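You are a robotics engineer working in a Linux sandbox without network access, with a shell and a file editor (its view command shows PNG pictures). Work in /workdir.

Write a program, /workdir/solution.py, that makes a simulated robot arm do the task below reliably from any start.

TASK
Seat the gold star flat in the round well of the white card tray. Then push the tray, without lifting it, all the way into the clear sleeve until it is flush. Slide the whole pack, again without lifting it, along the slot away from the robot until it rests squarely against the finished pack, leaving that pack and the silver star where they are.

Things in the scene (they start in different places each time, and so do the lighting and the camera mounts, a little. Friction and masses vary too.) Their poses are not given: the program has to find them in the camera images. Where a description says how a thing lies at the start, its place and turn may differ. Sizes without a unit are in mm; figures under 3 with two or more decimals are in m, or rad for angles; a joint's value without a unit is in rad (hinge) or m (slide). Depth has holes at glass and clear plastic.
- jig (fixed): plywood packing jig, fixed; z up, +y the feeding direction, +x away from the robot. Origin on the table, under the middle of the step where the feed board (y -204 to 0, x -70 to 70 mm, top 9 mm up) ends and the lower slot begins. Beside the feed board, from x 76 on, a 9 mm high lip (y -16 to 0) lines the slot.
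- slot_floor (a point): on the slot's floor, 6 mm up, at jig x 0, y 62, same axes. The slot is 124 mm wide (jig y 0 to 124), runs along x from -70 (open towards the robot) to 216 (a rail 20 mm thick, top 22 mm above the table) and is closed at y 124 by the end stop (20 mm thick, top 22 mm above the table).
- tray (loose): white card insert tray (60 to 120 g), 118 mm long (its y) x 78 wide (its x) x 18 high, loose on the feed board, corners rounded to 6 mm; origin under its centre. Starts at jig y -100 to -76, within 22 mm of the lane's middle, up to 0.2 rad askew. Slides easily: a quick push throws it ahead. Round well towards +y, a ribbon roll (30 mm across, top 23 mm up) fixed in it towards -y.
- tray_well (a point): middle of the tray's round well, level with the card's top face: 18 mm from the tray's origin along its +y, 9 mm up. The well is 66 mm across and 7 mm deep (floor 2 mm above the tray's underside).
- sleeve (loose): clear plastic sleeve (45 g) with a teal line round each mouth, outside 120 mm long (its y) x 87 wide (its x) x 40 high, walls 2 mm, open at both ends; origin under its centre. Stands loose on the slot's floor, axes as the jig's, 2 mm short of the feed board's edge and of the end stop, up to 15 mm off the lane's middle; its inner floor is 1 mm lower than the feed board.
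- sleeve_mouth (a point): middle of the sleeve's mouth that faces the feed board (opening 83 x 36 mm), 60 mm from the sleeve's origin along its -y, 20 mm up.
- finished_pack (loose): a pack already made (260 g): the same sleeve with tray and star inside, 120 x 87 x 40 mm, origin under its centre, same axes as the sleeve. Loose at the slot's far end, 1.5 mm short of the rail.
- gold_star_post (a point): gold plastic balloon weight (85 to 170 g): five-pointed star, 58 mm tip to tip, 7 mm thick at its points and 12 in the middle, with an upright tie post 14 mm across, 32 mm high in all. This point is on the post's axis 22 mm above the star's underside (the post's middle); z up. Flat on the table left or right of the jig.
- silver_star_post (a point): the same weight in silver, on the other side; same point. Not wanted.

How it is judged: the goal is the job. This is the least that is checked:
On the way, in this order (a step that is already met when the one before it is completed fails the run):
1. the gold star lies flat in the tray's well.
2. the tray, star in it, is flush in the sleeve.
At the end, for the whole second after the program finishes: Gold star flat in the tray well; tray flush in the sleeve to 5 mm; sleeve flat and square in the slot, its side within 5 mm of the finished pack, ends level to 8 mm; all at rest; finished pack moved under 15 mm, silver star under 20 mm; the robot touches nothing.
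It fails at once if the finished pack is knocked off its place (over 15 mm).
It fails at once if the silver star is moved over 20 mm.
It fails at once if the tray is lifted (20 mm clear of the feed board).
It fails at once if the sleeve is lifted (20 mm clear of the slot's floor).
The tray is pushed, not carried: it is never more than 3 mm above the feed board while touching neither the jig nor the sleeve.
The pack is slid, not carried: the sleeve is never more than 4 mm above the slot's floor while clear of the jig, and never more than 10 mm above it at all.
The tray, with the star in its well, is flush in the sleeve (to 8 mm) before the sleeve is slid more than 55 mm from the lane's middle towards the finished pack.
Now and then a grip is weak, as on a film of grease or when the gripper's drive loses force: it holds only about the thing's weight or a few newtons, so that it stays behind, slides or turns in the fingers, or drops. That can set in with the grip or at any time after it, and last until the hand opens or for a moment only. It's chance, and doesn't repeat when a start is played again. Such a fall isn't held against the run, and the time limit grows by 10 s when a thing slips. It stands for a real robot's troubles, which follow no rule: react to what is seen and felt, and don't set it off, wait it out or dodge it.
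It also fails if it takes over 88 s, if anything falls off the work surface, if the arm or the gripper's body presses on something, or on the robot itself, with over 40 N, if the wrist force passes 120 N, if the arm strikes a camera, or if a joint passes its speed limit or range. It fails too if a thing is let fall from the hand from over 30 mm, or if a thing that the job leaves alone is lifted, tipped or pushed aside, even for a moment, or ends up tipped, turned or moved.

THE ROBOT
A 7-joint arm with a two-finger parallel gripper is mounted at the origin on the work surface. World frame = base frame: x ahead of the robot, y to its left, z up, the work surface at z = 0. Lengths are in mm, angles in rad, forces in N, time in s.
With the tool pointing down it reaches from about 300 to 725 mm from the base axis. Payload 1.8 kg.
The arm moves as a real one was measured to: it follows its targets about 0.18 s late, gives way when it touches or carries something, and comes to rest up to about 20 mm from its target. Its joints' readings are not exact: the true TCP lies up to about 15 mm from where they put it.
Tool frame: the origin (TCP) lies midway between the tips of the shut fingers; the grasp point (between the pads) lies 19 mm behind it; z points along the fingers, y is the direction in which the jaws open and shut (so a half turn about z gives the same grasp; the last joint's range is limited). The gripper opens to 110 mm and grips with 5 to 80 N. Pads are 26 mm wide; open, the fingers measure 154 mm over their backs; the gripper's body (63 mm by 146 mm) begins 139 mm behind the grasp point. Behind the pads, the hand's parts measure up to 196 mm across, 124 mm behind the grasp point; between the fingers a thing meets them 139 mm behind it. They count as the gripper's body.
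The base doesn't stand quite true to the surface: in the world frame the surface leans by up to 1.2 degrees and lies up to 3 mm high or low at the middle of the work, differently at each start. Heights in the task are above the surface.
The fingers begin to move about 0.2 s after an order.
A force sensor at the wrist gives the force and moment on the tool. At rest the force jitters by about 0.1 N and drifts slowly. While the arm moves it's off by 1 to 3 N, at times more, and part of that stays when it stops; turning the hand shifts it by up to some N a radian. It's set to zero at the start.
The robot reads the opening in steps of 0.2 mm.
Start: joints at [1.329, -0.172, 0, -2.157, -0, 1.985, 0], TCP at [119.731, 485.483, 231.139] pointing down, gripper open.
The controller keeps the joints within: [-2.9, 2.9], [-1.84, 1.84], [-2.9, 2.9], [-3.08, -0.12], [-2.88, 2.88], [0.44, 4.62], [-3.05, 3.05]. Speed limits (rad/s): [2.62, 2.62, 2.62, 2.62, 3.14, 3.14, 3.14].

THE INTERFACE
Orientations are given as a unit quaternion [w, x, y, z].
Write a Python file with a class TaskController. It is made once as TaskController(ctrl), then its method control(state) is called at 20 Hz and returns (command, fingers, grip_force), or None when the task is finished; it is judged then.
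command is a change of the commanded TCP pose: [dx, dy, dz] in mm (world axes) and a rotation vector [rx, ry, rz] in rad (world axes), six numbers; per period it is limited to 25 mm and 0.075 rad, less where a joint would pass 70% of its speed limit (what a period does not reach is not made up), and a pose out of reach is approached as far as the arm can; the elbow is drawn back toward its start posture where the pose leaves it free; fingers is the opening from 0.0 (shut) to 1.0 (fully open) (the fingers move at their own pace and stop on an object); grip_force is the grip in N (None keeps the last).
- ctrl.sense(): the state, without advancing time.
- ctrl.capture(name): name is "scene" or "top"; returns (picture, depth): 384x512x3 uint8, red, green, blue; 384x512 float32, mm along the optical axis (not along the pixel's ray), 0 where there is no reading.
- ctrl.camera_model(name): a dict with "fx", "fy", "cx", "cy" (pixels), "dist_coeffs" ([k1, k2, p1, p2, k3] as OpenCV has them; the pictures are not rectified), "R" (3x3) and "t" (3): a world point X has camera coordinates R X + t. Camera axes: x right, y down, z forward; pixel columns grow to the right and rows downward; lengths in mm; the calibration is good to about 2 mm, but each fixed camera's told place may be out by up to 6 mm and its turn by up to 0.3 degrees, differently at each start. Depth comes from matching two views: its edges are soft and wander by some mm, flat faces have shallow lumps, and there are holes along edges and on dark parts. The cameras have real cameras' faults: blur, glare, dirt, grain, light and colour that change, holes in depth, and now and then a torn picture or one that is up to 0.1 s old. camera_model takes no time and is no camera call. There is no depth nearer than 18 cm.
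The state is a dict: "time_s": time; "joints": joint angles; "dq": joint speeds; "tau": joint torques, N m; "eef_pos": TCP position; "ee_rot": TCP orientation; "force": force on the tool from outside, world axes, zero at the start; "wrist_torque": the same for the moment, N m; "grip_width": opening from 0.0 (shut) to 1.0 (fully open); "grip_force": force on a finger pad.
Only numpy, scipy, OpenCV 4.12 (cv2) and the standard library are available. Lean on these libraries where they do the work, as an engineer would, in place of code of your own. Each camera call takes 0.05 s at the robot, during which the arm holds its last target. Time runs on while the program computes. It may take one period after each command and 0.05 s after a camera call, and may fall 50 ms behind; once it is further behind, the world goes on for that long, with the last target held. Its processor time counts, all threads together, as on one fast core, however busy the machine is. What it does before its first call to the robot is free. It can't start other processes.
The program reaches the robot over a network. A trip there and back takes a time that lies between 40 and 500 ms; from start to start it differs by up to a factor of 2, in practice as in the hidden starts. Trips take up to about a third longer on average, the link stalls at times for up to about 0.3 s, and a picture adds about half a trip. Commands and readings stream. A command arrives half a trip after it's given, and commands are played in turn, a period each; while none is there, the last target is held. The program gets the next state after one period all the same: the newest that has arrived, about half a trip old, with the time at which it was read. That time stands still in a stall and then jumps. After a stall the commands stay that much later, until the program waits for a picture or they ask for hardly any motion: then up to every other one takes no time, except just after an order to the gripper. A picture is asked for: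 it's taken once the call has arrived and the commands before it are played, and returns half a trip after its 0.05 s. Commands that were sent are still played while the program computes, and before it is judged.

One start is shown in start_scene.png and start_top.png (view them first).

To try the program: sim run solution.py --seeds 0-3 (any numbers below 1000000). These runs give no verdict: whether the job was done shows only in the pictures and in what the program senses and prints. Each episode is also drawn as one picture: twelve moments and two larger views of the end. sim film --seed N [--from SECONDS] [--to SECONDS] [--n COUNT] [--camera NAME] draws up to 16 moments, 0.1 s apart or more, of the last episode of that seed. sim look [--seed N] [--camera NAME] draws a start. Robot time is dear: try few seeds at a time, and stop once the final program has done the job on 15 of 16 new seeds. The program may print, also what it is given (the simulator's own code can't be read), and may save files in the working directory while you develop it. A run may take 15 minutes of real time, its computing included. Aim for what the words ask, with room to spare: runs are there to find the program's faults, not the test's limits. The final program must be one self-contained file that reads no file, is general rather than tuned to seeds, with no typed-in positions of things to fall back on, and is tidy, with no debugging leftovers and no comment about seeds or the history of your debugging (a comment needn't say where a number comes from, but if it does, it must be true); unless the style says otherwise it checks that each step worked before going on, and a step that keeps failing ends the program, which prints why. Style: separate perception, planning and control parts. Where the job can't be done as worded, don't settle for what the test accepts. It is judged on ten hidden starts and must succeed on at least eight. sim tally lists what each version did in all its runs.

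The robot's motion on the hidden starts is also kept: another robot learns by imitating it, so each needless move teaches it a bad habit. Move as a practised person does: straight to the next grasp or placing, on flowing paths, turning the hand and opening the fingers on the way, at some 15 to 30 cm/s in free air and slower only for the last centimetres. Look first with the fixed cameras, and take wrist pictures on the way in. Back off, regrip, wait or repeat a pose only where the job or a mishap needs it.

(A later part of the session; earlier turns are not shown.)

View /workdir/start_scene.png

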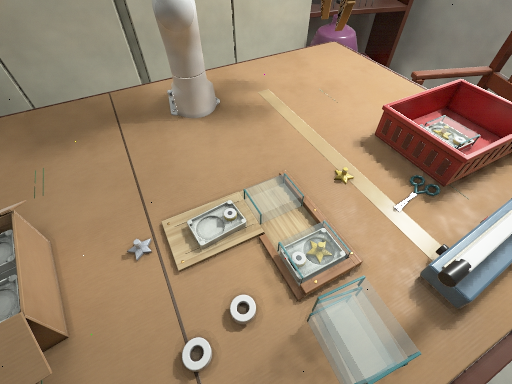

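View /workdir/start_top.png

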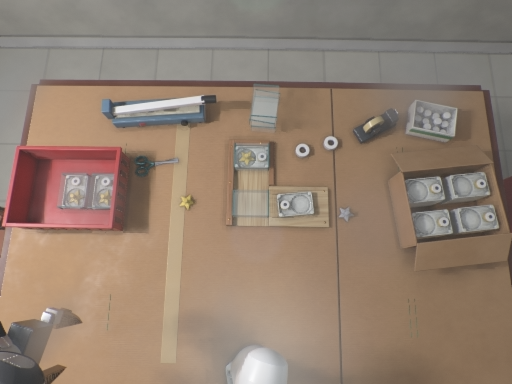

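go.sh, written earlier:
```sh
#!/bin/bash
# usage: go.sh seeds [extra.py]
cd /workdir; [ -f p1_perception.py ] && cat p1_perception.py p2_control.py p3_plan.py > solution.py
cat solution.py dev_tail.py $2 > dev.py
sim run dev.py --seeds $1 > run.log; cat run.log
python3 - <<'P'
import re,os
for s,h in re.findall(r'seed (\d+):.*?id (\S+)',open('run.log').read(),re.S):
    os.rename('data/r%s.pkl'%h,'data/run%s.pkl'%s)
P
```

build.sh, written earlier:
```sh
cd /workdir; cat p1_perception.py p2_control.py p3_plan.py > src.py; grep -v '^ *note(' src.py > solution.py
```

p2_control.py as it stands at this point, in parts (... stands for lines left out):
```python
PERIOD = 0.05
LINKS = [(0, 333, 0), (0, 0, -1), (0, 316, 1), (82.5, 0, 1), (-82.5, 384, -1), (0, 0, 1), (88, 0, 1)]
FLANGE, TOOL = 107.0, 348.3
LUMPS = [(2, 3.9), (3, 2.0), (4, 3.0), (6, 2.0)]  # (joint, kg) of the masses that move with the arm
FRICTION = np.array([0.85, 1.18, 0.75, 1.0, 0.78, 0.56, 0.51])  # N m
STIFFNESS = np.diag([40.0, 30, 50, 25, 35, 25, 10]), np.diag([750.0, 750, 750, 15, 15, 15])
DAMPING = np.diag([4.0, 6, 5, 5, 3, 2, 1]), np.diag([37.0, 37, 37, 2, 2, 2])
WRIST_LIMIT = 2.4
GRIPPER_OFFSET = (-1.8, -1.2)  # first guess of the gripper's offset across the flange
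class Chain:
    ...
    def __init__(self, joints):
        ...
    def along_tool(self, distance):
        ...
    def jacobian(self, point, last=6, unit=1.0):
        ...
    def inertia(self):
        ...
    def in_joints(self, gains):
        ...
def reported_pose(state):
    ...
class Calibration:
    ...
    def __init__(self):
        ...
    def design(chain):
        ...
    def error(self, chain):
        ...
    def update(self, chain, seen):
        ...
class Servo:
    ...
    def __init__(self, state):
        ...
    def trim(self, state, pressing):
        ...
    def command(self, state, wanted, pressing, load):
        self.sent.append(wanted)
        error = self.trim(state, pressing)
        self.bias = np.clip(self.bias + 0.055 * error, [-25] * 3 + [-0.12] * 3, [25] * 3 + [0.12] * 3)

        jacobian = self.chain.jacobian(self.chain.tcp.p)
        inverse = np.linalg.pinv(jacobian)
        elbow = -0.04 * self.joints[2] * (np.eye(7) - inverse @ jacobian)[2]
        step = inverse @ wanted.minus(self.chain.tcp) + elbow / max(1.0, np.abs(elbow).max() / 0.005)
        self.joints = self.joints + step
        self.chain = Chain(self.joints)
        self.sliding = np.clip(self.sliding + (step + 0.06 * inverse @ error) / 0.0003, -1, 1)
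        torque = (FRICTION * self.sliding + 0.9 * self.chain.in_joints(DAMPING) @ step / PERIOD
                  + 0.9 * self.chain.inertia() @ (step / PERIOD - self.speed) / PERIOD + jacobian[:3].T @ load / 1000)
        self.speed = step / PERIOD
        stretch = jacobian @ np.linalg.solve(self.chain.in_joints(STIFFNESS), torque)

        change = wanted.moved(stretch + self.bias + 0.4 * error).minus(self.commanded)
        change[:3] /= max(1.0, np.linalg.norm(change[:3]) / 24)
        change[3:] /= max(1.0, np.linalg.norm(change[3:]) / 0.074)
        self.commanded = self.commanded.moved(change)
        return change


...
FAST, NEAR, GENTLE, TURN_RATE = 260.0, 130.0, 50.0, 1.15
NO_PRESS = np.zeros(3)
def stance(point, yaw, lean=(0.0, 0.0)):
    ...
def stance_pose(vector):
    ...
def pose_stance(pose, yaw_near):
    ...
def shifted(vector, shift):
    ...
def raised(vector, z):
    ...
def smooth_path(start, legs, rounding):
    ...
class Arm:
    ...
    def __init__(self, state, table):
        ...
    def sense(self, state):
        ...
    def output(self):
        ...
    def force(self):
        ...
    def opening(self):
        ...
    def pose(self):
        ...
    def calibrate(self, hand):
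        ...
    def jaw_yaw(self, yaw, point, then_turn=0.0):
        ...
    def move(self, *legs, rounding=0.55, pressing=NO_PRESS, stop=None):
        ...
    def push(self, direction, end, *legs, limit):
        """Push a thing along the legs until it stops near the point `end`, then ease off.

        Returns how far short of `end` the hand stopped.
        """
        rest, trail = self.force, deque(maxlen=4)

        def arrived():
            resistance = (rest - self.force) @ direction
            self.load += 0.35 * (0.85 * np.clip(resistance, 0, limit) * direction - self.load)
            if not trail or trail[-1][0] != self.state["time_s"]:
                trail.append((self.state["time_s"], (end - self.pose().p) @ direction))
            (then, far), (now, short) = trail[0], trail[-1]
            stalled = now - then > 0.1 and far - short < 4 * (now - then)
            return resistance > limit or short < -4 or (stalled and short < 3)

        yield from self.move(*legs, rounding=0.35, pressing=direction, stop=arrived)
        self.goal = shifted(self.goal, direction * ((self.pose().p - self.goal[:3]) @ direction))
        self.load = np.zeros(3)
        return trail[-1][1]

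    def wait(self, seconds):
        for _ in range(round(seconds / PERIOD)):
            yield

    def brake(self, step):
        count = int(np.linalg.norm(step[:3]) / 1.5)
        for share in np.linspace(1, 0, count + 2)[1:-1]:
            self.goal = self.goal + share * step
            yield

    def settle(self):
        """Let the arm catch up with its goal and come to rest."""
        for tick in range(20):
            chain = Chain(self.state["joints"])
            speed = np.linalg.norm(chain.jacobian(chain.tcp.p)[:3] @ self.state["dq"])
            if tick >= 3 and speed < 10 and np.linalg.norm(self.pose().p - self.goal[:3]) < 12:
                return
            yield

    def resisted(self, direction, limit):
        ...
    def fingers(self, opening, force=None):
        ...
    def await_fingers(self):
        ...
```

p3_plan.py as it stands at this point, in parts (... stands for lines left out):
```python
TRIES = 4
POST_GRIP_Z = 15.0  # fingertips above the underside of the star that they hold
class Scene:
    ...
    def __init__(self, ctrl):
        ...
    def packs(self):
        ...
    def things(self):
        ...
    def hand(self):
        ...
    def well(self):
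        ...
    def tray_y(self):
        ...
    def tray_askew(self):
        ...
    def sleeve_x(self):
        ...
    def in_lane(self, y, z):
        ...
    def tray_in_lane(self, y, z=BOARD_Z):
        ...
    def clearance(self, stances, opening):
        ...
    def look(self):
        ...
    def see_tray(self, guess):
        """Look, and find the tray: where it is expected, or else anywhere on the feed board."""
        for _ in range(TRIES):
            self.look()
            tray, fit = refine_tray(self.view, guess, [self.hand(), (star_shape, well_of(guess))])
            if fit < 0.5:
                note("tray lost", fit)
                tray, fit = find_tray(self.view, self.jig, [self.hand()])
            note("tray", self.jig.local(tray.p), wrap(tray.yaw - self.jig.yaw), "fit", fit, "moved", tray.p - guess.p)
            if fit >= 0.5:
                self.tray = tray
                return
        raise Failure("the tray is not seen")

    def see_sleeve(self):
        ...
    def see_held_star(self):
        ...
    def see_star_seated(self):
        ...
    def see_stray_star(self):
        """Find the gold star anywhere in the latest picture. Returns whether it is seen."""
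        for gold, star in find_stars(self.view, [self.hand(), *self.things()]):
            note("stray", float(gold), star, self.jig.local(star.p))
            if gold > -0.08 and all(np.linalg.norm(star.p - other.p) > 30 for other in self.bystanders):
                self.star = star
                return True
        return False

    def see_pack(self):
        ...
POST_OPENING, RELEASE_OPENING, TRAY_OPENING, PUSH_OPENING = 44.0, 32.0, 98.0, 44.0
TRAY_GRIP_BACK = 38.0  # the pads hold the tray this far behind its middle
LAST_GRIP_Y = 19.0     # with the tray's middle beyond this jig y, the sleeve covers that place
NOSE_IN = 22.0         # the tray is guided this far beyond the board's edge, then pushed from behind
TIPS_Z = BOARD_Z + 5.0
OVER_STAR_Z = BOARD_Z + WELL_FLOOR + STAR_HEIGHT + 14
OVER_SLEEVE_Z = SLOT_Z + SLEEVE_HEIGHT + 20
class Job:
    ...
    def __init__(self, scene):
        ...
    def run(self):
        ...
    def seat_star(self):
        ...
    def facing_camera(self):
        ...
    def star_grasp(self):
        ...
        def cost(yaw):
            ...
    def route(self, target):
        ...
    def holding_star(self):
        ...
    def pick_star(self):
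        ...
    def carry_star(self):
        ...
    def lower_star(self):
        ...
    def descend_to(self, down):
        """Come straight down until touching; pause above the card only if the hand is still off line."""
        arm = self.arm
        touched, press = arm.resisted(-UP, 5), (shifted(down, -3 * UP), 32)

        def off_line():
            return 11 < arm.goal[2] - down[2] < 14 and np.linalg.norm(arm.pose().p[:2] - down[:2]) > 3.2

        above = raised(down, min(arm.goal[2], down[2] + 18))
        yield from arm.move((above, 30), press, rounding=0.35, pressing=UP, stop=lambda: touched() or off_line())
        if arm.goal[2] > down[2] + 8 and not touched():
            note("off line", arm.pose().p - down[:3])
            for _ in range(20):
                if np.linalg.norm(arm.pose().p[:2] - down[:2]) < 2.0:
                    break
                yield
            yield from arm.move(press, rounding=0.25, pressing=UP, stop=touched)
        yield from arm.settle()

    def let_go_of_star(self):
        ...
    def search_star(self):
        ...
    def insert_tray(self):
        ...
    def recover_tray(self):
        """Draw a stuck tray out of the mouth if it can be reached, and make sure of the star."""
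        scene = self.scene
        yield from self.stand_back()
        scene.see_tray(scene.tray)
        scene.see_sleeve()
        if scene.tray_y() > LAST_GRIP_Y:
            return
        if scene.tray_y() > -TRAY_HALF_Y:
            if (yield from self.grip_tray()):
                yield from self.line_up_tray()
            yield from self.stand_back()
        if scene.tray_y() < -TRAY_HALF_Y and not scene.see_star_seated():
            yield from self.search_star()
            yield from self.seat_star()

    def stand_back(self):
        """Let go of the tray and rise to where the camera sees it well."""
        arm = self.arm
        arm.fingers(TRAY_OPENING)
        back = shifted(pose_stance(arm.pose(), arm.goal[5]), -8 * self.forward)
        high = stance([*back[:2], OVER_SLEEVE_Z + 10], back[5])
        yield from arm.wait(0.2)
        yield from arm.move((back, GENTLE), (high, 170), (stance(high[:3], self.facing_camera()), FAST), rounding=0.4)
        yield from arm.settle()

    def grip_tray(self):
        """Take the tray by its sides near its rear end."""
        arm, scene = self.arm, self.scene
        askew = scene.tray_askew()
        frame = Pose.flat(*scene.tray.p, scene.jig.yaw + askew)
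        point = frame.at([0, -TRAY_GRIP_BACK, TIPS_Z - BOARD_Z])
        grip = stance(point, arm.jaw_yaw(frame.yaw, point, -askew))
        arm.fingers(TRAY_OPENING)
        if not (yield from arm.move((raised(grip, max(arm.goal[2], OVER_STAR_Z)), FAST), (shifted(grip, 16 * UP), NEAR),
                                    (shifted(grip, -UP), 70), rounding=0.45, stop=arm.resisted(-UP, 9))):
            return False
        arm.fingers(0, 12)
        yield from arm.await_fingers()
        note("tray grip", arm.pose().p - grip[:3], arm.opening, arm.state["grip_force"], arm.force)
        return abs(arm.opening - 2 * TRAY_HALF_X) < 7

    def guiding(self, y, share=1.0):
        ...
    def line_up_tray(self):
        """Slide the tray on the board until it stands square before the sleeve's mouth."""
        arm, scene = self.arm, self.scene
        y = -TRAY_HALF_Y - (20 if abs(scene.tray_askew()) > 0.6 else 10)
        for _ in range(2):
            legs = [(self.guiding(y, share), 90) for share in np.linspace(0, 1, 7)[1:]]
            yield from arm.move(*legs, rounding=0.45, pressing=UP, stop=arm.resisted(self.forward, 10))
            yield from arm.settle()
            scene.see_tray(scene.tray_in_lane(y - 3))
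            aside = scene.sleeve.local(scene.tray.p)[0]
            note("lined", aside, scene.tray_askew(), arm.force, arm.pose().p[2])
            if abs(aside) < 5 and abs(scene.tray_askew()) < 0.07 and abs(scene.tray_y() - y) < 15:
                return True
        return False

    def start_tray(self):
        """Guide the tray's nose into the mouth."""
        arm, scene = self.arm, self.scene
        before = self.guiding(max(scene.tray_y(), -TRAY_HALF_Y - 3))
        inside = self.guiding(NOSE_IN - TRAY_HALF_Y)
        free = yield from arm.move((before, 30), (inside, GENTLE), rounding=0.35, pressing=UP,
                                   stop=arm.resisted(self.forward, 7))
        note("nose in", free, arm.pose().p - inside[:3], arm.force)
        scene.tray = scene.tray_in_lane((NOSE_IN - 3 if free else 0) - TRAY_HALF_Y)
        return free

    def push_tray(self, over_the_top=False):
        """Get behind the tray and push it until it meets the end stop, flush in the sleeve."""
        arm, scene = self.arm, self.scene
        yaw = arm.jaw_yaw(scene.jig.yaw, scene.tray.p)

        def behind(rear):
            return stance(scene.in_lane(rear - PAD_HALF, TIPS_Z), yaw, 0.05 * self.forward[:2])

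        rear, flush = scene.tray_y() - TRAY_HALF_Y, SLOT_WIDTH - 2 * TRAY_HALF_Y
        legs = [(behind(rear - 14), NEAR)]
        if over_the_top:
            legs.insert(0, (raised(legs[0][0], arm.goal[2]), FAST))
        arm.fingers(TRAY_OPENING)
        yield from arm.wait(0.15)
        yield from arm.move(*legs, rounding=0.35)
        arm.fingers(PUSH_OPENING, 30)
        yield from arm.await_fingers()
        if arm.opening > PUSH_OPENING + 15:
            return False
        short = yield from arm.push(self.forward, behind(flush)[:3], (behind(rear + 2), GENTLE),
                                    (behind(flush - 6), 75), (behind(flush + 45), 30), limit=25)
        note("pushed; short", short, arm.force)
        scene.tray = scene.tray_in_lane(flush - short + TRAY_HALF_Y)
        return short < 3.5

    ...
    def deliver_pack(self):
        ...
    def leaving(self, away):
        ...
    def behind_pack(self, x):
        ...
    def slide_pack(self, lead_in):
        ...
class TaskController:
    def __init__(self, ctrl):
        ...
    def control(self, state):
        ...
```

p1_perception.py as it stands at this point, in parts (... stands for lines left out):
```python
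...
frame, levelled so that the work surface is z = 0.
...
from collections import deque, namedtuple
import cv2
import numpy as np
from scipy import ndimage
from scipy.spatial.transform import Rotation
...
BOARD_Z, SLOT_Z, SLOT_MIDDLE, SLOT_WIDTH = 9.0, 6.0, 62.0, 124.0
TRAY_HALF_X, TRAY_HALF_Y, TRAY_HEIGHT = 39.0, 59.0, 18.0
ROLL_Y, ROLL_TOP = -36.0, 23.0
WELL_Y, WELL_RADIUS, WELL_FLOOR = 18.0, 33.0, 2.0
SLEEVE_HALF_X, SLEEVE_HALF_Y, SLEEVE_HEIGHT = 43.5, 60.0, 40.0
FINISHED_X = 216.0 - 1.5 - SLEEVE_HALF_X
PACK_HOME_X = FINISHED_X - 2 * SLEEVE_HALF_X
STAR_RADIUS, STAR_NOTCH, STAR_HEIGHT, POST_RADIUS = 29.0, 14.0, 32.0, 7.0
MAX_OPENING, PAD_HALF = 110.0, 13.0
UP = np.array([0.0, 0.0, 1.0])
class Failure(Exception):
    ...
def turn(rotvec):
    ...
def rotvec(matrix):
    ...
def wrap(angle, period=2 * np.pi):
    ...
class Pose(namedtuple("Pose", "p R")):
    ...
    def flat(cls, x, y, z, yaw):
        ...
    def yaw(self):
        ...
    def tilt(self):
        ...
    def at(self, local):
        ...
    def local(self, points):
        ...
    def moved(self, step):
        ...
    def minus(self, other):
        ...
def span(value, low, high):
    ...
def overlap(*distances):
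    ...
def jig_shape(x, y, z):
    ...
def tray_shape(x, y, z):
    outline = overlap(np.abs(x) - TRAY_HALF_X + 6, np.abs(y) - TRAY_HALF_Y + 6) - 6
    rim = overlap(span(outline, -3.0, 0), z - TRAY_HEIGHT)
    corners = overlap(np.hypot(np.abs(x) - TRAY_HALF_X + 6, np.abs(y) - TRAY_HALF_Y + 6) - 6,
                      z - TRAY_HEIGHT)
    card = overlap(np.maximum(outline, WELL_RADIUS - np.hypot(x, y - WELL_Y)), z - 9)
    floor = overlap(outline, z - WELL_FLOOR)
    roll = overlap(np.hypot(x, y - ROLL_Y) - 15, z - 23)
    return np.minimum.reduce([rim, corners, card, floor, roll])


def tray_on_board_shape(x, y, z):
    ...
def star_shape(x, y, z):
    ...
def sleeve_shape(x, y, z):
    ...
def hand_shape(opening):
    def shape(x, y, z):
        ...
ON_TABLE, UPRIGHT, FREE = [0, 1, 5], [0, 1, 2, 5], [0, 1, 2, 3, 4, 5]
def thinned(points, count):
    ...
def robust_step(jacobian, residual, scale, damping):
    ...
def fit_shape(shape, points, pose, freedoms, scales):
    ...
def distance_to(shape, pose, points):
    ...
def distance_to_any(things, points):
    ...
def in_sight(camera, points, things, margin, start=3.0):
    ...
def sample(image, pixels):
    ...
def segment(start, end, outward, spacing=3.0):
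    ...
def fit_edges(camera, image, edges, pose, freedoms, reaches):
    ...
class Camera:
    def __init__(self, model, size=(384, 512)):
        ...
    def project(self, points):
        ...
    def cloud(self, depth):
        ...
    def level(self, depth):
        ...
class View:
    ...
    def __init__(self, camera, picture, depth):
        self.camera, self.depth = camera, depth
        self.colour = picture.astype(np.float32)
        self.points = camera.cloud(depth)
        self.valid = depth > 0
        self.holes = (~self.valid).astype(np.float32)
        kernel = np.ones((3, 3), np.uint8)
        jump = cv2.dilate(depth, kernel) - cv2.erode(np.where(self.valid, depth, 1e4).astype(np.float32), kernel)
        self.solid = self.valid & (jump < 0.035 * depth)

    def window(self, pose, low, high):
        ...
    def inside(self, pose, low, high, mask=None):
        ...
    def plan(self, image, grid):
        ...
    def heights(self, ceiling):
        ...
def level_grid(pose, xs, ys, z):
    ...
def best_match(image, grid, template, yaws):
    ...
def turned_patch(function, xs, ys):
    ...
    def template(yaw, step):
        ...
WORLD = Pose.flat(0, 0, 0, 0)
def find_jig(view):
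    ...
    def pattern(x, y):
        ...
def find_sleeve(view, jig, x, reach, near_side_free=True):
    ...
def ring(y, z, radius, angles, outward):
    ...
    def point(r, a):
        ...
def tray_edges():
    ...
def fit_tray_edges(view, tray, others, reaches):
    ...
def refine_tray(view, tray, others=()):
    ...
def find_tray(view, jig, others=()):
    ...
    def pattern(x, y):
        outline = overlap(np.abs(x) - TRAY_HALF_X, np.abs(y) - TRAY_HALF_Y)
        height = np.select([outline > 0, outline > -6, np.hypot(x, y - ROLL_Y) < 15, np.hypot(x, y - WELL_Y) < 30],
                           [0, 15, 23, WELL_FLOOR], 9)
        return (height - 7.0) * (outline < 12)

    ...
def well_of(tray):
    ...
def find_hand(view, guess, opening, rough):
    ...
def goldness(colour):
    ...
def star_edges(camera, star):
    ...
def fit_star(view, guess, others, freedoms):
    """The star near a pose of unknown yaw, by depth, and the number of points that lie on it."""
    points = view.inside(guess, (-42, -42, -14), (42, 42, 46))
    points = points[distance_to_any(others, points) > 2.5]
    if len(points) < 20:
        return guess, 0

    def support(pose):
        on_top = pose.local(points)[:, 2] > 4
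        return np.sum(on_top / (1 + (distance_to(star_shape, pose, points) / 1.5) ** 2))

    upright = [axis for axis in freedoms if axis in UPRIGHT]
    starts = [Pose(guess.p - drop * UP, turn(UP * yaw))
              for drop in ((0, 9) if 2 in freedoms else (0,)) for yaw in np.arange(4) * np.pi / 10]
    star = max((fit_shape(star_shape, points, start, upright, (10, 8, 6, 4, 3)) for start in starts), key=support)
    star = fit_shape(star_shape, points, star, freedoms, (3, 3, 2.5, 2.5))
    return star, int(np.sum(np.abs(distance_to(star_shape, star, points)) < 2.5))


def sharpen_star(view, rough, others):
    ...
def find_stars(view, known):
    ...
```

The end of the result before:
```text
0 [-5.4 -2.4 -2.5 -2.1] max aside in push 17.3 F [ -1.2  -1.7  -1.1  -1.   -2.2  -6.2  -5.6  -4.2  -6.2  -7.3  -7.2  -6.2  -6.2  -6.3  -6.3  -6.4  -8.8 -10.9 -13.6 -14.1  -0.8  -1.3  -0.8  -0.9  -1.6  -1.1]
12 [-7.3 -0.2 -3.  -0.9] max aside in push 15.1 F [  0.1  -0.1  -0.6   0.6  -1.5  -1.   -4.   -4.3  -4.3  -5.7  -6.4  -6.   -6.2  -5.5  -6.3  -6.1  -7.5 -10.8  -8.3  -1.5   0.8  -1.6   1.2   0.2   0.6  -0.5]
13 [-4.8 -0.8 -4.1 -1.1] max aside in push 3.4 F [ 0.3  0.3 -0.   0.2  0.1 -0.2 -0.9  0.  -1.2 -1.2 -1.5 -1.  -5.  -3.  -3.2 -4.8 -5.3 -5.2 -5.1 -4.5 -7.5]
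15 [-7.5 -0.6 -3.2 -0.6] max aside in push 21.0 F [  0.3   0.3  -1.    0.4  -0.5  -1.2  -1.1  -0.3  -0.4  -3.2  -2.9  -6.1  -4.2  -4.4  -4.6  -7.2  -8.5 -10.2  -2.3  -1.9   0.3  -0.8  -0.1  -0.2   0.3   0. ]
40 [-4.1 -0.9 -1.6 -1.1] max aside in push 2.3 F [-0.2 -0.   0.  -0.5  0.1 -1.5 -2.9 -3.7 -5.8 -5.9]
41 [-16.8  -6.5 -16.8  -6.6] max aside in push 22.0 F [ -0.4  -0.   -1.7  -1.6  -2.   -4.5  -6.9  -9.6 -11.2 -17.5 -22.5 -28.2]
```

```bash
cd /workdir && python3 - <<'P'
s=open('p2_control.py').read()
old=s[s.index("        def arrived():"):s.index("    def wait(self, seconds):")]
new='''        def arrived():
            resistance = (rest - self.force) @ direction
            self.load += 0.35 * (0.85 * np.clip(resistance, 0, limit) * direction - self.load)
            if not trail or trail[-1][0] != self.state["time_s"]:
                trail.append((self.state["time_s"], (end - self.pose().p) @ direction))
            (then, far), (now, short) = trail[0], trail[-1]
            stalled = now - then > 0.1 and far - short < 4 * (now - then)
            forced_aside = resistance > 5 and abs((end - self.pose().p) @ np.cross(UP, direction)) > 9
            return resistance > limit or forced_aside or short < -4 or (stalled and short < 3)

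        yield from self.move(*legs, rounding=0.35, pressing=direction, stop=arrived)
        self.ease_off(direction)
        return trail[-1][1]

    def ease_off(self, direction):
        """Stop pressing: bring the goal back to where the hand has got along a direction."""
        self.goal = shifted(self.goal, direction * ((self.pose().p - self.goal[:3]) @ direction))
        self.load = np.zeros(3)

    def catch_up(self, tolerance, seconds):
        """Wait until the hand is over or under its goal. Returns False if it does not get there."""
        for _ in range(round(seconds / PERIOD)):
            if np.linalg.norm(self.pose().p[:2] - self.goal[:2]) < tolerance:
                return True
            yield
        return False

'''
s=s.replace(old,new)
s=s.replace('''        torque = (FRICTION * self.sliding + 0.9 * self.chain.in_joints(DAMPING) @ step / PERIOD
                  + 0.9 * self.chain.inertia() @ (step / PERIOD - self.speed) / PERIOD + jacobian[:3].T @ load / 1000)
        self.speed = step / PERIOD
''','''        self.speed, acceleration = step / PERIOD, (step / PERIOD - self.speed) / PERIOD
        torque = (FRICTION * self.sliding + jacobian[:3].T @ load / 1000
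                  + 0.9 * (self.chain.in_joints(DAMPING) @ self.speed + self.chain.inertia() @ acceleration))
''')
open('p2_control.py','w').write(s)

s=open('p3_plan.py').read()
def rep(a,b):
    global s
    assert s.count(a)==1,a
    s=s.replace(a,b)
rep('''            for _ in range(20):
                if np.linalg.norm(arm.pose().p[:2] - down[:2]) < 2.0:
                    break
                yield
''','''            yield from arm.catch_up(2.0, 1.0)
''')
rep('''        yield from arm.move((above, 30), press, rounding=0.35, pressing=UP, stop=lambda: touched() or off_line())
''','''        yield from arm.move((above, 30), press, rounding=0.35, pressing=UP,
                            stop=lambda: touched() or off_line())
''')
rep('''        """Look, and find the tray: where it is expected, or else anywhere on the feed board."""
        for _ in range(TRIES):''','''        """Look for the tray where it is expected, or else all over the feed board. Returns whether it is seen."""
        for _ in range(2):''')
rep('''                self.tray = tray
                return
        raise Failure("the tray is not seen")
''','''                self.tray = tray
                return True
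        return False
''')
rep('''        scene.see_tray(scene.tray)
        scene.see_sleeve()
''','''        if not (scene.see_tray(scene.tray) or scene.see_tray(scene.tray)):
            raise Failure("the tray is not seen")
        scene.see_sleeve()
''')
rep('''        high = stance([*back[:2], OVER_SLEEVE_Z + 10], back[5])
        yield from arm.wait(0.2)
        yield from arm.move((back, GENTLE), (high, 170), (stance(high[:3], self.facing_camera()), FAST), rounding=0.4)
''','''        high = stance([*back[:2], OVER_SLEEVE_Z], back[5])
        yield from arm.wait(0.2)
        yield from arm.move((back, GENTLE), (high, 170), (shifted(high, 50 * (UP - self.outward)), FAST), rounding=0.4)
''')
rep('''        if not (yield from arm.move((raised(grip, max(arm.goal[2], OVER_STAR_Z)), FAST), (shifted(grip, 16 * UP), NEAR),
                                    (shifted(grip, -UP), 70), rounding=0.45, stop=arm.resisted(-UP, 9))):
''','''        over = raised(grip, np.clip(arm.goal[2], OVER_STAR_Z, OVER_SLEEVE_Z + 10))
        if not (yield from arm.move((over, FAST), (shifted(grip, 16 * UP), NEAR), (shifted(grip, -UP), 70),
                                    rounding=0.45, stop=arm.resisted(-UP, 9))):
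''')
rep('''            scene.see_tray(scene.tray_in_lane(y - 3))
''','''            if not scene.see_tray(scene.tray_in_lane(y - 3)):
                break
''')
rep('''        note("nose in", free, arm.pose().p - inside[:3], arm.force)
        scene.tray = scene.tray_in_lane((NOSE_IN - 3 if free else 0) - TRAY_HALF_Y)
        return free
''','''        entered = free and (yield from arm.catch_up(10.0, 0.6))
        note("nose in", free, entered, arm.pose().p - inside[:3], arm.force)
        if not entered:
            arm.ease_off(self.forward)
        scene.tray = scene.tray_in_lane((NOSE_IN - 3 if entered else 0) - TRAY_HALF_Y)
        return entered
''')
rep('''            legs.insert(0, (raised(legs[0][0], arm.goal[2]), FAST))''','''            legs.insert(0, (raised(legs[0][0], OVER_SLEEVE_Z + 10), FAST))''')
open('p3_plan.py','w').write(s)

s=open('p1_perception.py').read()
rep('''        jump = cv2.dilate(depth, kernel) - cv2.erode(np.where(self.valid, depth, 1e4).astype(np.float32), kernel)
        self.solid = self.valid & (jump < 0.035 * depth)''','''        nearest = cv2.erode(np.where(self.valid, depth, 1e4).astype(np.float32), kernel)
        self.solid = self.valid & (cv2.dilate(depth, kernel) - nearest < 0.035 * depth)''')
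rep('''        height = np.select([outline > 0, outline > -6, np.hypot(x, y - ROLL_Y) < 15, np.hypot(x, y - WELL_Y) < 30],
                           [0, 15, 23, WELL_FLOOR], 9)''','''        roll, well = np.hypot(x, y - ROLL_Y) < 15, np.hypot(x, y - WELL_Y) < 30
        height = np.select([outline > 0, outline > -6, roll, well], [0, 15, ROLL_TOP, WELL_FLOOR], 9)''')
rep('''    star = max((fit_shape(star_shape, points, start, upright, (10, 8, 6, 4, 3)) for start in starts), key=support)
    star = fit_shape(star_shape, points, star, freedoms, (3, 3, 2.5, 2.5))''','''    fits = [fit_shape(star_shape, points, start, upright, (10, 8, 6, 4, 3)) for start in starts]
    star = fit_shape(star_shape, points, max(fits, key=support), freedoms, (3, 3, 2.5, 2.5))''')
rep("roll = overlap(np.hypot(x, y - ROLL_Y) - 15, z - 23)","roll = overlap(np.hypot(x, y - ROLL_Y) - 15, z - ROLL_TOP)")
open('p1_perception.py','w').write(s)
P
python3 - <<'P'
import re
s=open('/workdir/p3_plan.py').read()
s=s.replace('''        if not (scene.see_tray(scene.tray) or scene.see_tray(scene.tray)):''','''        if not scene.see_tray(scene.tray):''')
s=s.replace('''Returns whether it is seen."""
        for _ in range(2):
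            self.look()
            tray, fit''','''Returns whether it is seen."""
        for _ in range(3):
            self.look()
            tray, fit''')
open('/workdir/p3_plan.py','w').write(s)
P
./go.sh 41 stuck2.py | cut -c1-170 | grep -v " hand "
```

```text
seed 41: ran (39.23 s, 0.12 s of it while the program computed)
  peaks (forces smoothed over 0.04 s; joint_speed as a share of its limit): {'wrist_N': 12.33, 'joint_speed': 0.36}
  printed:
      0.0 survey [531.04   1.42   0.  ] 0.081 1.000 0.904 [  16.79 -126.41    9.  ] [(0.37, array([ 346.1, -349.2,    0. ])), (-0.24, array([493.72, 324.36,   0.  ]))]
      6.3 grasp [ 0.12  0.17 -0.31] 10.204 29.994 [-0.53 -0.09  0.43]
      8.6 held [-1.86  1.47 14.19] [-2.5   1.82 14.2 ] tilt [0.07 0.07 1.  ] 128 0.955
     10.2 down [ 1.51 -0.44 -0.93] [-0.97  0.01  1.77] 10.204
     11.2 tray [  17.1  -126.48    9.  ] 3.103 fit 0.881 moved [ 0.32 -0.05  0.  ]
     11.2 seated? [ 1.99 -1.89 -1.18] [ 0.02 -0.  ] 0.016 254 colour [ 2.47 -1.42  0.  ] 2.850 0.966
     13.9 tray grip [ 0.68 -0.08  0.27] 76.403 14.333 [-0.85  0.33  1.63]
     15.1 tray [ 13.63 -74.89   9.  ] 3.141 fit 0.873 moved [ 1.75 -2.75  0.  ]
     15.1 lined 2.397 -0.001 [ 0.67 -0.9   0.9 ] 14.384
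     15.1 inject aside
     17.5 nose in True False [  1.89 -16.57   2.09] [ 1.14 -7.72  0.43]
    The tray did not go in; looking at it again.
     19.3 tray [-13.36 -54.39   9.  ] 3.140 fit 0.891 moved [-1.84  4.47  0.  ]
     19.3 sleeve [11.04 62.1   6.  ] 1.000
     21.2 tray grip [-0.38  0.35 -0.23] 76.900 13.124 [-0.12 -0.57  1.54]
     22.1 tray [  3.89 -64.11   9.  ] -3.139 fit 0.796 moved [-7.76  7.28  0.  ]
     22.1 lined -2.946 0.002 [-1.61  0.6   2.  ] 14.130
     23.8 tray [  4.27 -64.26   9.  ] -3.140 fit 0.744 moved [ 0.39 -0.11  0.  ]
     23.8 seated? [ 3.08 -1.87 -1.49] [ 0.04 -0.06] 0.070 230 colour [ 2.91 -1.02  0.  ] 3.079 0.934
     25.7 tray grip [ 0.52 -0.27 -1.24] 77.398 12.000 [ 0.19 -0.58  0.31]
     26.4 tray [  5.31 -64.89   9.  ] -3.138 fit 0.759 moved [-6.29  6.62  0.  ]
     26.4 lined -1.502 0.004 [-1.89  0.63  2.  ] 12.960
     26.4 inject loose grip
     27.8 nose in True True [ 2.99 -4.8  -1.74] [-0.25 -1.09  0.35]
     31.9 pushed; short -1.523 [ 0.06 -9.79  0.56]
     36.8 slid; short 0.314 [-4.34 -0.34  1.83]
     37.8 pack [87.11 62.69  6.  ] -0.004 1.000 tray [-0.55  0.75  2.  ] 0.878
    Done: gap to the finished pack 0.0 mm, pack askew -0.004 rad, tray 0.8 mm from flush.
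    id -2420_-3196
seed 41 drawn, picture: /workdir/pics/film_78_41.png
1 run
```

```bash
cd /workdir && python3 - <<'P'
s=open('p3_plan.py').read()
def rep(a,b):
    global s
    assert s.count(a)==1,a
    s=s.replace(a,b)
rep('''"""Look for the tray where it is expected, or else all over the feed board. Returns whether it is seen."""''','''"""Look for the tray where it is expected, then all over the board. Returns whether it is seen."""''')
rep('''        yield from arm.move((back, GENTLE), (high, 170), (shifted(high, 50 * (UP - self.outward)), FAST), rounding=0.4)
''','''        clear = shifted(high, 50 * (UP - self.outward))
        yield from arm.move((back, GENTLE), (high, 170), (clear, FAST), rounding=0.4)
''')
rep('''        yield from arm.wait(0.2)
        clear = shifted(high, 50 * (UP - self.outward))
''','''        clear = shifted(high, 50 * (UP - self.outward))
        yield from arm.wait(0.2)
''')
open('p3_plan.py','w').write(s)
P
bash build.sh; awk 'length>112' solution.py; python3 -m pyflakes solution.py 2>&1 | head; grep -n "note\|seed\|debug\|open(" solution.py
python3 - <<'P'
import ast,re
s=open('/workdir/solution.py').read(); t=ast.parse(s)
names=set()
for n in ast.walk(t):
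    if isinstance(n,(ast.FunctionDef,ast.ClassDef)): names.add(n.name)
    if isinstance(n,ast.Name) and isinstance(n.ctx,ast.Store): names.add(n.id)
    if isinstance(n,ast.arg): names.add(n.arg)
print([n for n in names if len(re.findall(r'\b'+n+r'\b',s))<2])
for f in ast.walk(t):
    if isinstance(f,ast.FunctionDef):
        st={n.id for n in ast.walk(f) if isinstance(n,ast.Name) and isinstance(n.ctx,ast.Store)}|{a.arg for a in f.args.args}
        ld={n.id for n in ast.walk(f) if isinstance(n,ast.Name) and isinstance(n.ctx,ast.Load)}
        if st-ld-{'_','self'}: print(f.name,st-ld)
P
sim run solution.py --seeds 100-103
```

```text
['TaskController']
seed 100: ran (27.73 s, 0.25 s of it while the program computed)
  peaks (forces smoothed over 0.04 s; joint_speed as a share of its limit): {'wrist_N': 12.09, 'joint_speed': 0.52}
  printed:
    Done: gap to the finished pack 0.0 mm, pack askew 0.001 rad, tray 0.4 mm from flush.
seed 101: ran (32.59 s, 0.2 s of it while the program computed)
  peaks (forces smoothed over 0.04 s; joint_speed as a share of its limit): {'wrist_N': 12.9, 'joint_speed': 0.41}
  printed:
    The star is not in the well; looking for it.
    Done: gap to the finished pack 0.0 mm, pack askew 0.002 rad, tray 0.7 mm from flush.
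seed 102: ran (26.67 s, 0.22 s of it while the program computed)
  peaks (forces smoothed over 0.04 s; joint_speed as a share of its limit): {'wrist_N': 11.8, 'joint_speed': 0.43}
  printed:
    Done: gap to the finished pack 0.0 mm, pack askew -0.003 rad, tray 0.5 mm from flush.
seed 103: ran (27.88 s, 0.15 s of it while the program computed)
  peaks (forces smoothed over 0.04 s; joint_speed as a share of its limit): {'wrist_N': 13.23, 'joint_speed': 0.44}
  printed:
    Done: gap to the finished pack 0.0 mm, pack askew -0.001 rad, tray 0.2 mm from flush.
seed 100 drawn, picture: /workdir/pics/film_82_100.png
seed 101 drawn, picture: /workdir/pics/film_82_101.png
seed 102 drawn, picture: /workdir/pics/film_82_102.png
seed 103 drawn, picture: /workdir/pics/film_82_103.png
4 run
```

View /workdir/pics/film_82_101.png

```bash
cd /workdir && sim film --seed 101 --from 3 --to 16 --n 16
```

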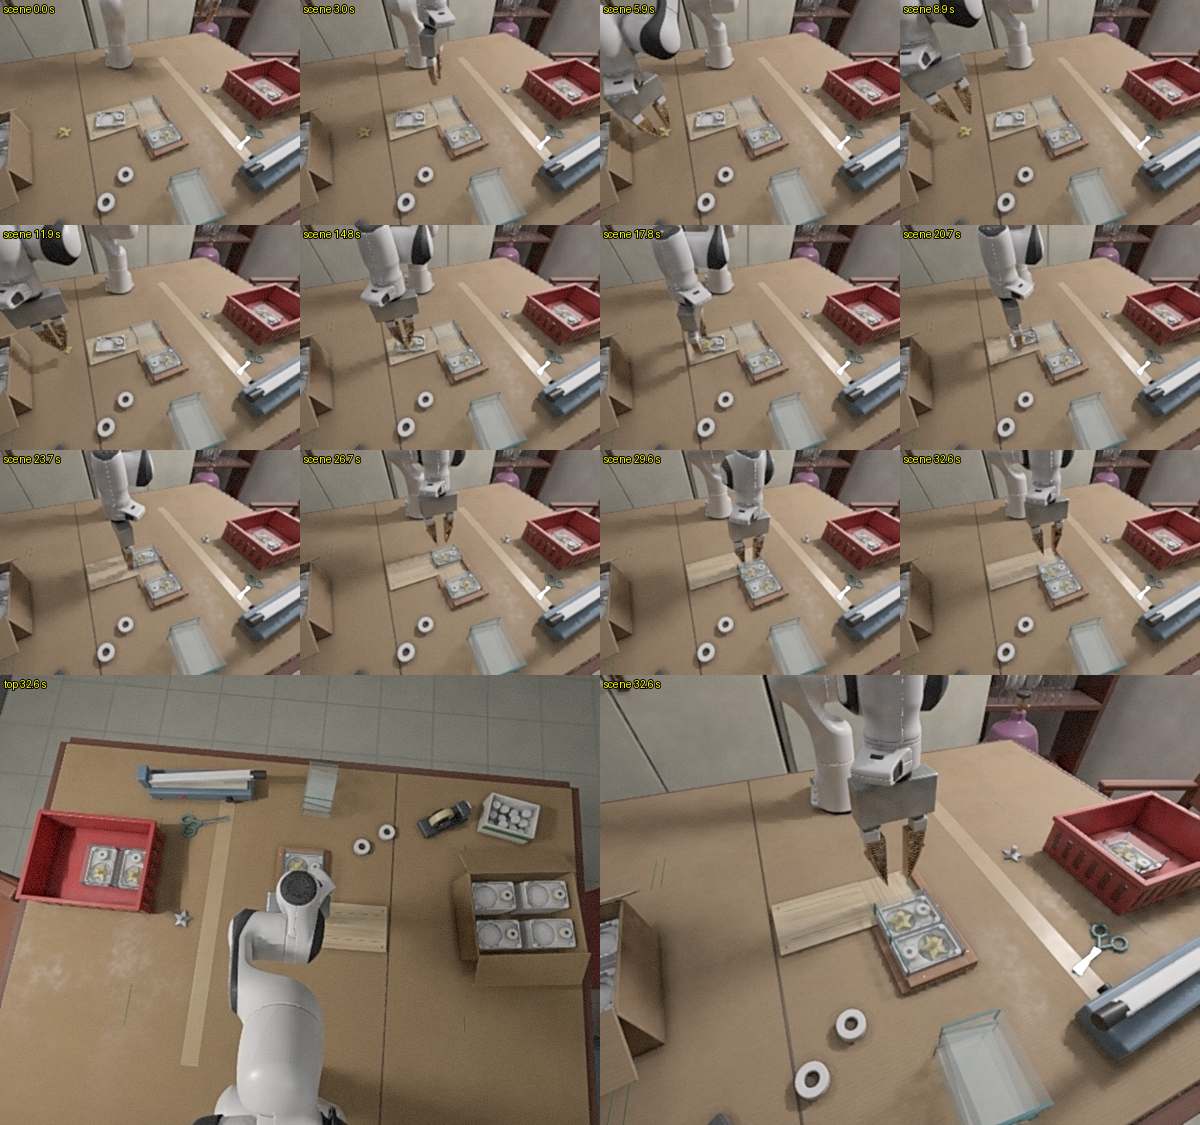

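```text
picture: /workdir/pics/part_1_101.png
```

View /workdir/pics/part_1_101.png

```bash
cd /workdir && sim film --seed 101 --from 6 --to 9 --n 12; sim tally | tail -20
```

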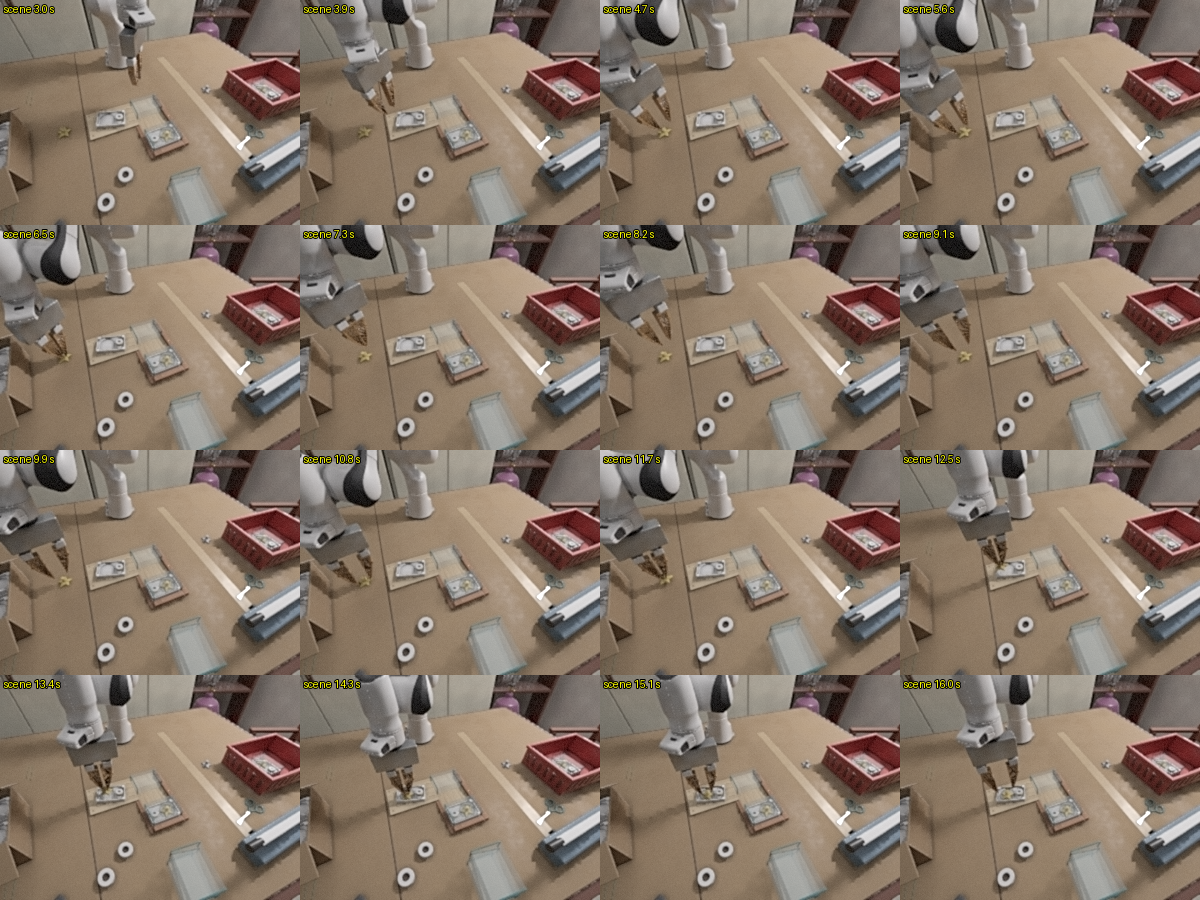

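```text
picture: /workdir/pics/part_2_101.png
versions 1-3: 49 runs
version 4, probe.py: 1 runs, on seeds 1; peak wrist force 2 N, highest fall 0 mm, largest shift of a thing to be left alone 0 mm
version 5, dev.py: 1 runs, on seeds 1; peak wrist force 7 N, highest fall 0 mm, largest shift of a thing to be left alone 0 mm
version 6, dev.py: 4 runs, on seeds 1,3,6,11; peak wrist force 15 N, highest fall 0 mm, largest shift of a thing to be left alone 2 mm
version 7, dev.py: 4 runs, on seeds 0,20-21,24; peak wrist force 12 N, highest fall 0 mm, largest shift of a thing to be left alone 1 mm
version 8, dev.py: 4 runs, on seeds 2,20-21,24; peak wrist force 6 N, highest fall 0 mm, largest shift of a thing to be left alone 0 mm
version 9, dev.py: 4 runs, on seeds 5,7,10,20; peak wrist force 6 N, highest fall 0 mm, largest shift of a thing to be left alone 0 mm
version 10, dev.py: 4 runs, on seeds 5,7,10,20; peak wrist force 4 N, highest fall 0 mm, largest shift of a thing to be left alone 0 mm
version 11, dev.py: 4 runs, on seeds 12-13,15,17; peak wrist force 16 N, highest fall 24 mm, largest shift of a thing to be left alone 2 mm
version 12, dev.py: 1 runs, on seeds 40; peak wrist force 13 N, highest fall 0 mm, largest shift of a thing to be left alone 1 mm
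version 13, dev.py: 1 runs, on seeds 41; peak wrist force 36 N, highest fall 0 mm, largest shift of a thing to be left alone 0 mm
version 14, dev.py: 1 runs, on seeds 41; peak wrist force 12 N, highest fall 0 mm, largest shift of a thing to be left alone 1 mm
version 15, solution.py as it stands: 4 runs, on seeds 100-103; peak wrist force 13 N, highest fall 0 mm, largest shift of a thing to be left alone 2 mm
```

```bash
cd /workdir && sim run solution.py --seeds 104-107 | grep -v drawn; sim run solution.py --seeds 108-111 | grep -v drawn; ls pics | grep -E "_1(0|1)[0-9].png"
```

```text
seed 104: ran (26.3 s, 0.16 s of it while the program computed)
  peaks (forces smoothed over 0.04 s; joint_speed as a share of its limit): {'wrist_N': 12.17, 'joint_speed': 0.34}
  printed:
    Done: gap to the finished pack 0.0 mm, pack askew -0.003 rad, tray 0.5 mm from flush.
seed 105: ran (27.37 s, 0.11 s of it while the program computed)
  peaks (forces smoothed over 0.04 s; joint_speed as a share of its limit): {'wrist_N': 12.77, 'joint_speed': 0.35}
  printed:
    Done: gap to the finished pack 0.0 mm, pack askew -0.005 rad, tray 0.4 mm from flush.
seed 106: ran (27.72 s, 0.23 s of it while the program computed)
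  peaks (forces smoothed over 0.04 s; joint_speed as a share of its limit): {'wrist_N': 15.49, 'joint_speed': 0.32}
  printed:
    Done: gap to the finished pack 0.0 mm, pack askew 0.004 rad, tray 0.3 mm from flush.
seed 107: ran (29.12 s, 0.11 s of it while the program computed)
  peaks (forces smoothed over 0.04 s; joint_speed as a share of its limit): {'wrist_N': 12.28, 'joint_speed': 0.51}
  printed:
    Done: gap to the finished pack 0.0 mm, pack askew -0.005 rad, tray 1.0 mm from flush.
4 run
seed 108: ran (25.92 s, 0.22 s of it while the program computed)
  peaks (forces smoothed over 0.04 s; joint_speed as a share of its limit): {'wrist_N': 12.1, 'joint_speed': 0.33}
  printed:
    Done: gap to the finished pack 0.0 mm, pack askew -0.006 rad, tray 0.2 mm from flush.
seed 109: ran (26.48 s, 0.17 s of it while the program computed)
  peaks (forces smoothed over 0.04 s; joint_speed as a share of its limit): {'wrist_N': 12.06, 'joint_speed': 0.35}
  printed:
    Done: gap to the finished pack 0.0 mm, pack askew -0.016 rad, tray 0.6 mm from flush.
seed 110: ran (27.29 s, 0.17 s of it while the program computed)
  peaks (forces smoothed over 0.04 s; joint_speed as a share of its limit): {'wrist_N': 12.23, 'joint_speed': 0.48}
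  printed:
    Done: gap to the finished pack 0.0 mm, pack askew -0.007 rad, tray 0.4 mm from flush.
seed 111: ran (26.94 s, 0.17 s of it while the program computed)
  peaks (forces smoothed over 0.04 s; joint_speed as a share of its limit): {'wrist_N': 10.53, 'joint_speed': 0.52}
  printed:
    Done: gap to the finished pack 0.0 mm, pack askew -0.004 rad, tray 0.4 mm from flush.
4 run
film_82_100.png
film_82_101.png
film_82_102.png
film_82_103.png
film_86_104.png
film_86_105.png
film_86_106.png
film_86_107.png
film_90_108.png
film_90_109.png
film_90_110.png
film_90_111.png
part_1_101.png
part_2_101.png
```

```bash
cd /workdir && sim run solution.py --seeds 112-115 | grep -v drawn; python3 - <<'P'
import cv2,glob,numpy as np
ims=[]
for s in range(100,116):
    im=cv2.imread(glob.glob('/workdir/pics/film_*_%d.png'%s)[0])
    c=im[675+130:675+370,600+150:600+470]
    c=cv2.resize(c,None,fx=1.5,fy=1.5,interpolation=cv2.INTER_CUBIC); cv2.putText(c,str(s),(5,25),0,.8,(0,255,255),2); ims.append(c)
cv2.imwrite('/workdir/ends.png',np.vstack([np.hstack(ims[i:i+4]) for i in range(0,16,4)]))
P
sim tally | tail -2
```

View /workdir/ends.png

```text
seed 112: ran (27.2 s, 0.25 s of it while the program computed)
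  peaks (forces smoothed over 0.04 s; joint_speed as a share of its limit): {'wrist_N': 14.23, 'joint_speed': 0.33}
  printed:
    Done: gap to the finished pack 0.0 mm, pack askew -0.000 rad, tray 0.5 mm from flush.
seed 113: ran (26.32 s, 0.17 s of it while the program computed)
  peaks (forces smoothed over 0.04 s; joint_speed as a share of its limit): {'wrist_N': 14.87, 'joint_speed': 0.33}
  printed:
    Done: gap to the finished pack 0.0 mm, pack askew -0.004 rad, tray 0.1 mm from flush.
seed 114: ran (25.87 s, 0.19 s of it while the program computed)
  peaks (forces smoothed over 0.04 s; joint_speed as a share of its limit): {'wrist_N': 14.27, 'joint_speed': 0.32}
  printed:
    Done: gap to the finished pack 0.0 mm, pack askew -0.008 rad, tray 0.2 mm from flush.
seed 115: ran (28.3 s, 0.17 s of it while the program computed)
  peaks (forces smoothed over 0.04 s; joint_speed as a share of its limit): {'wrist_N': 10.8, 'joint_speed': 0.36}
  printed:
    Done: gap to the finished pack 0.0 mm, pack askew -0.007 rad, tray 0.6 mm from flush.
4 run
version 14, dev.py: 1 runs, on seeds 41; peak wrist force 12 N, highest fall 0 mm, largest shift of a thing to be left alone 1 mm
version 15, solution.py as it stands: 16 runs, on seeds 100-115; peak wrist force 16 N, highest fall 0 mm, largest shift of a thing to be left alone 2 mm
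```

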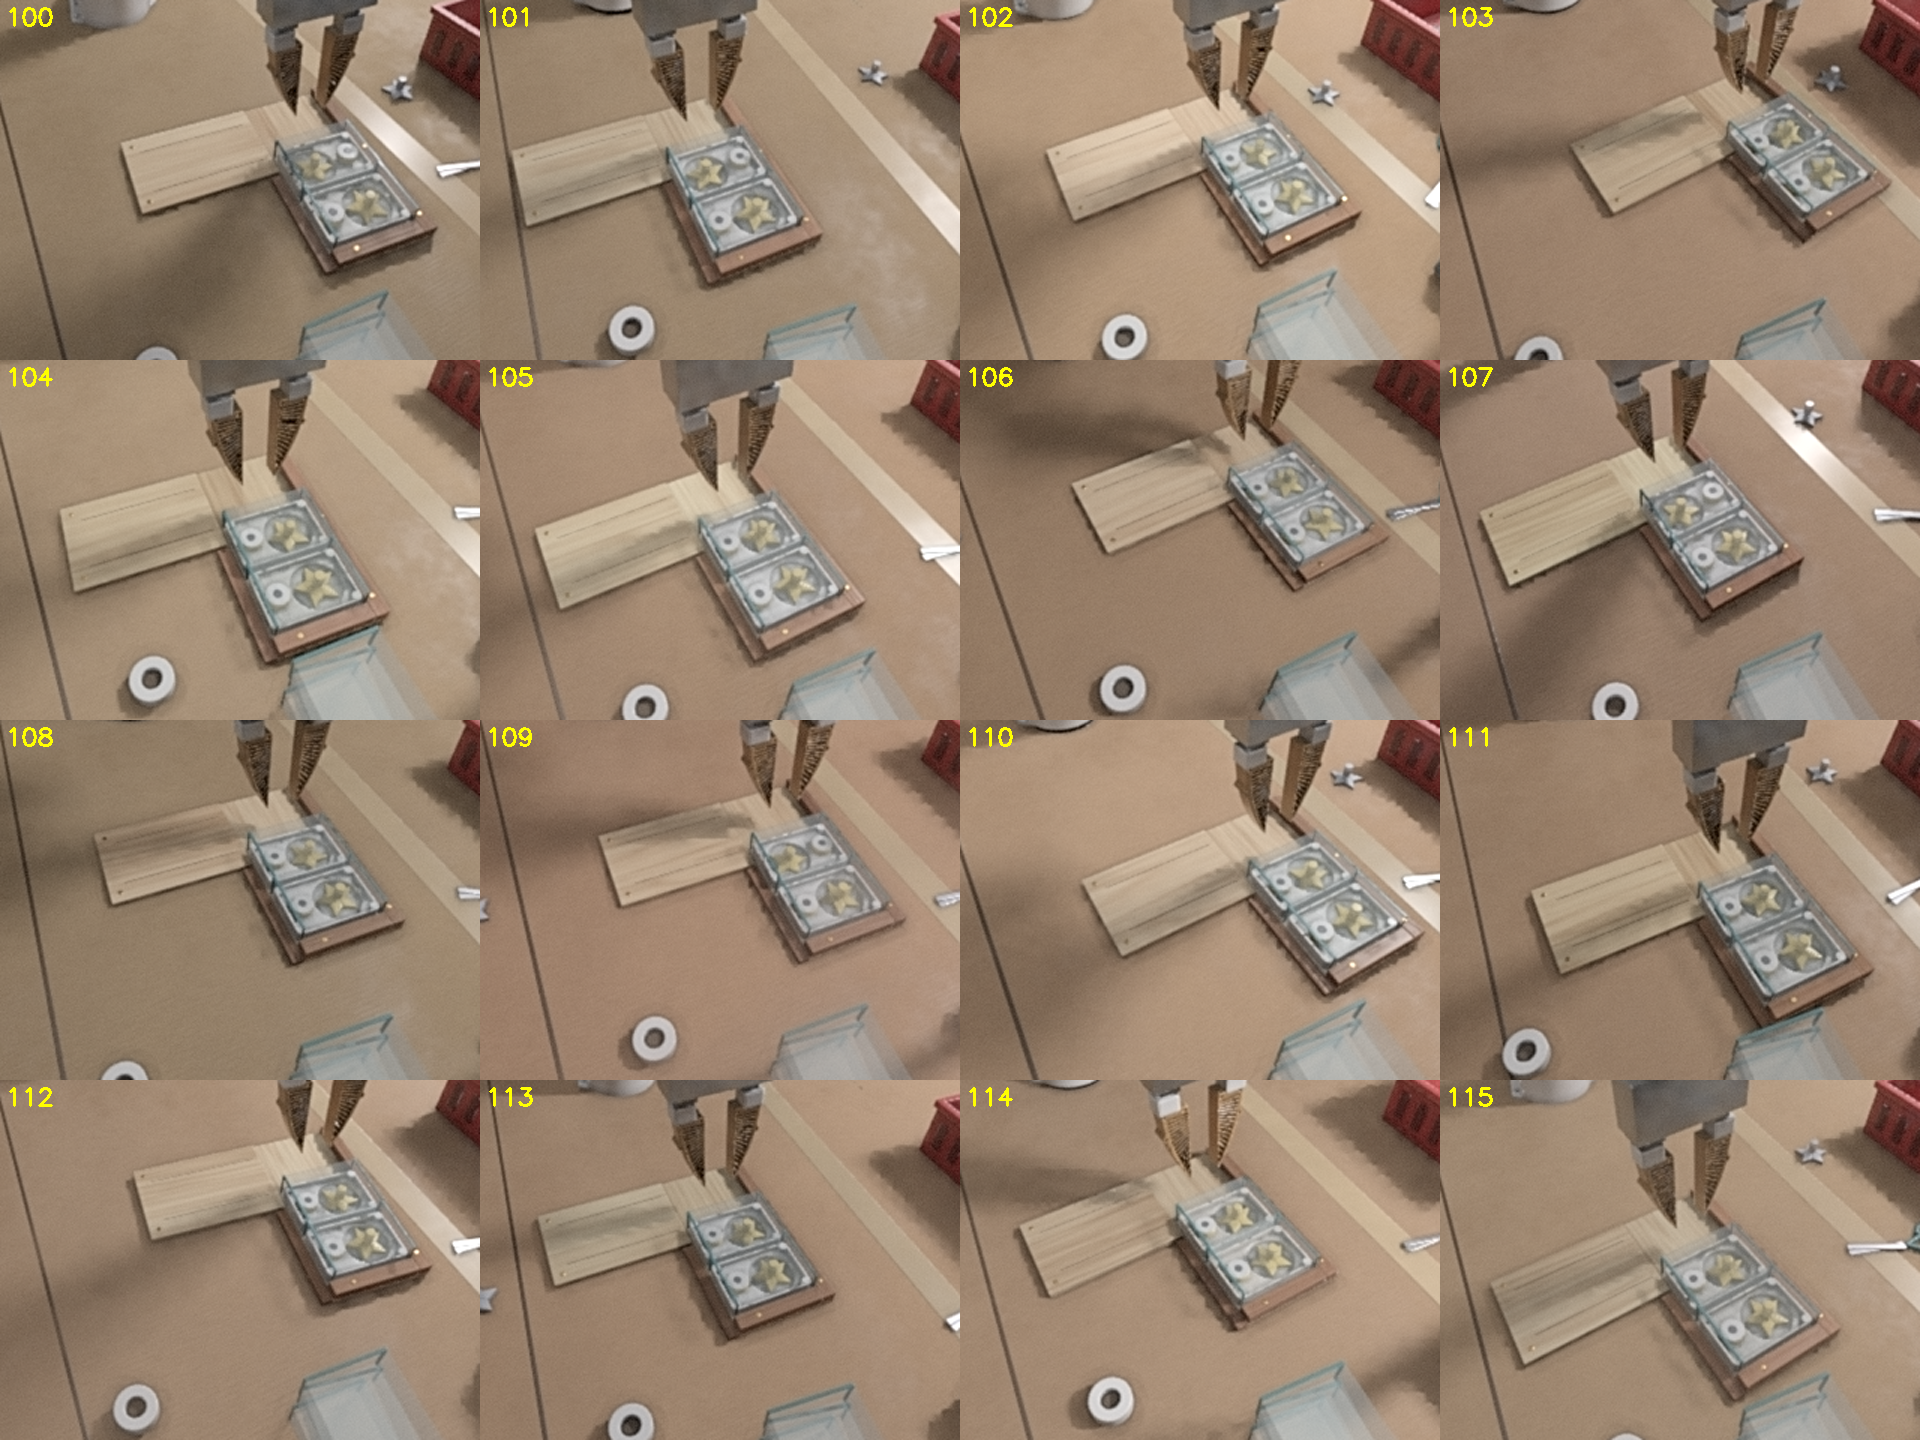

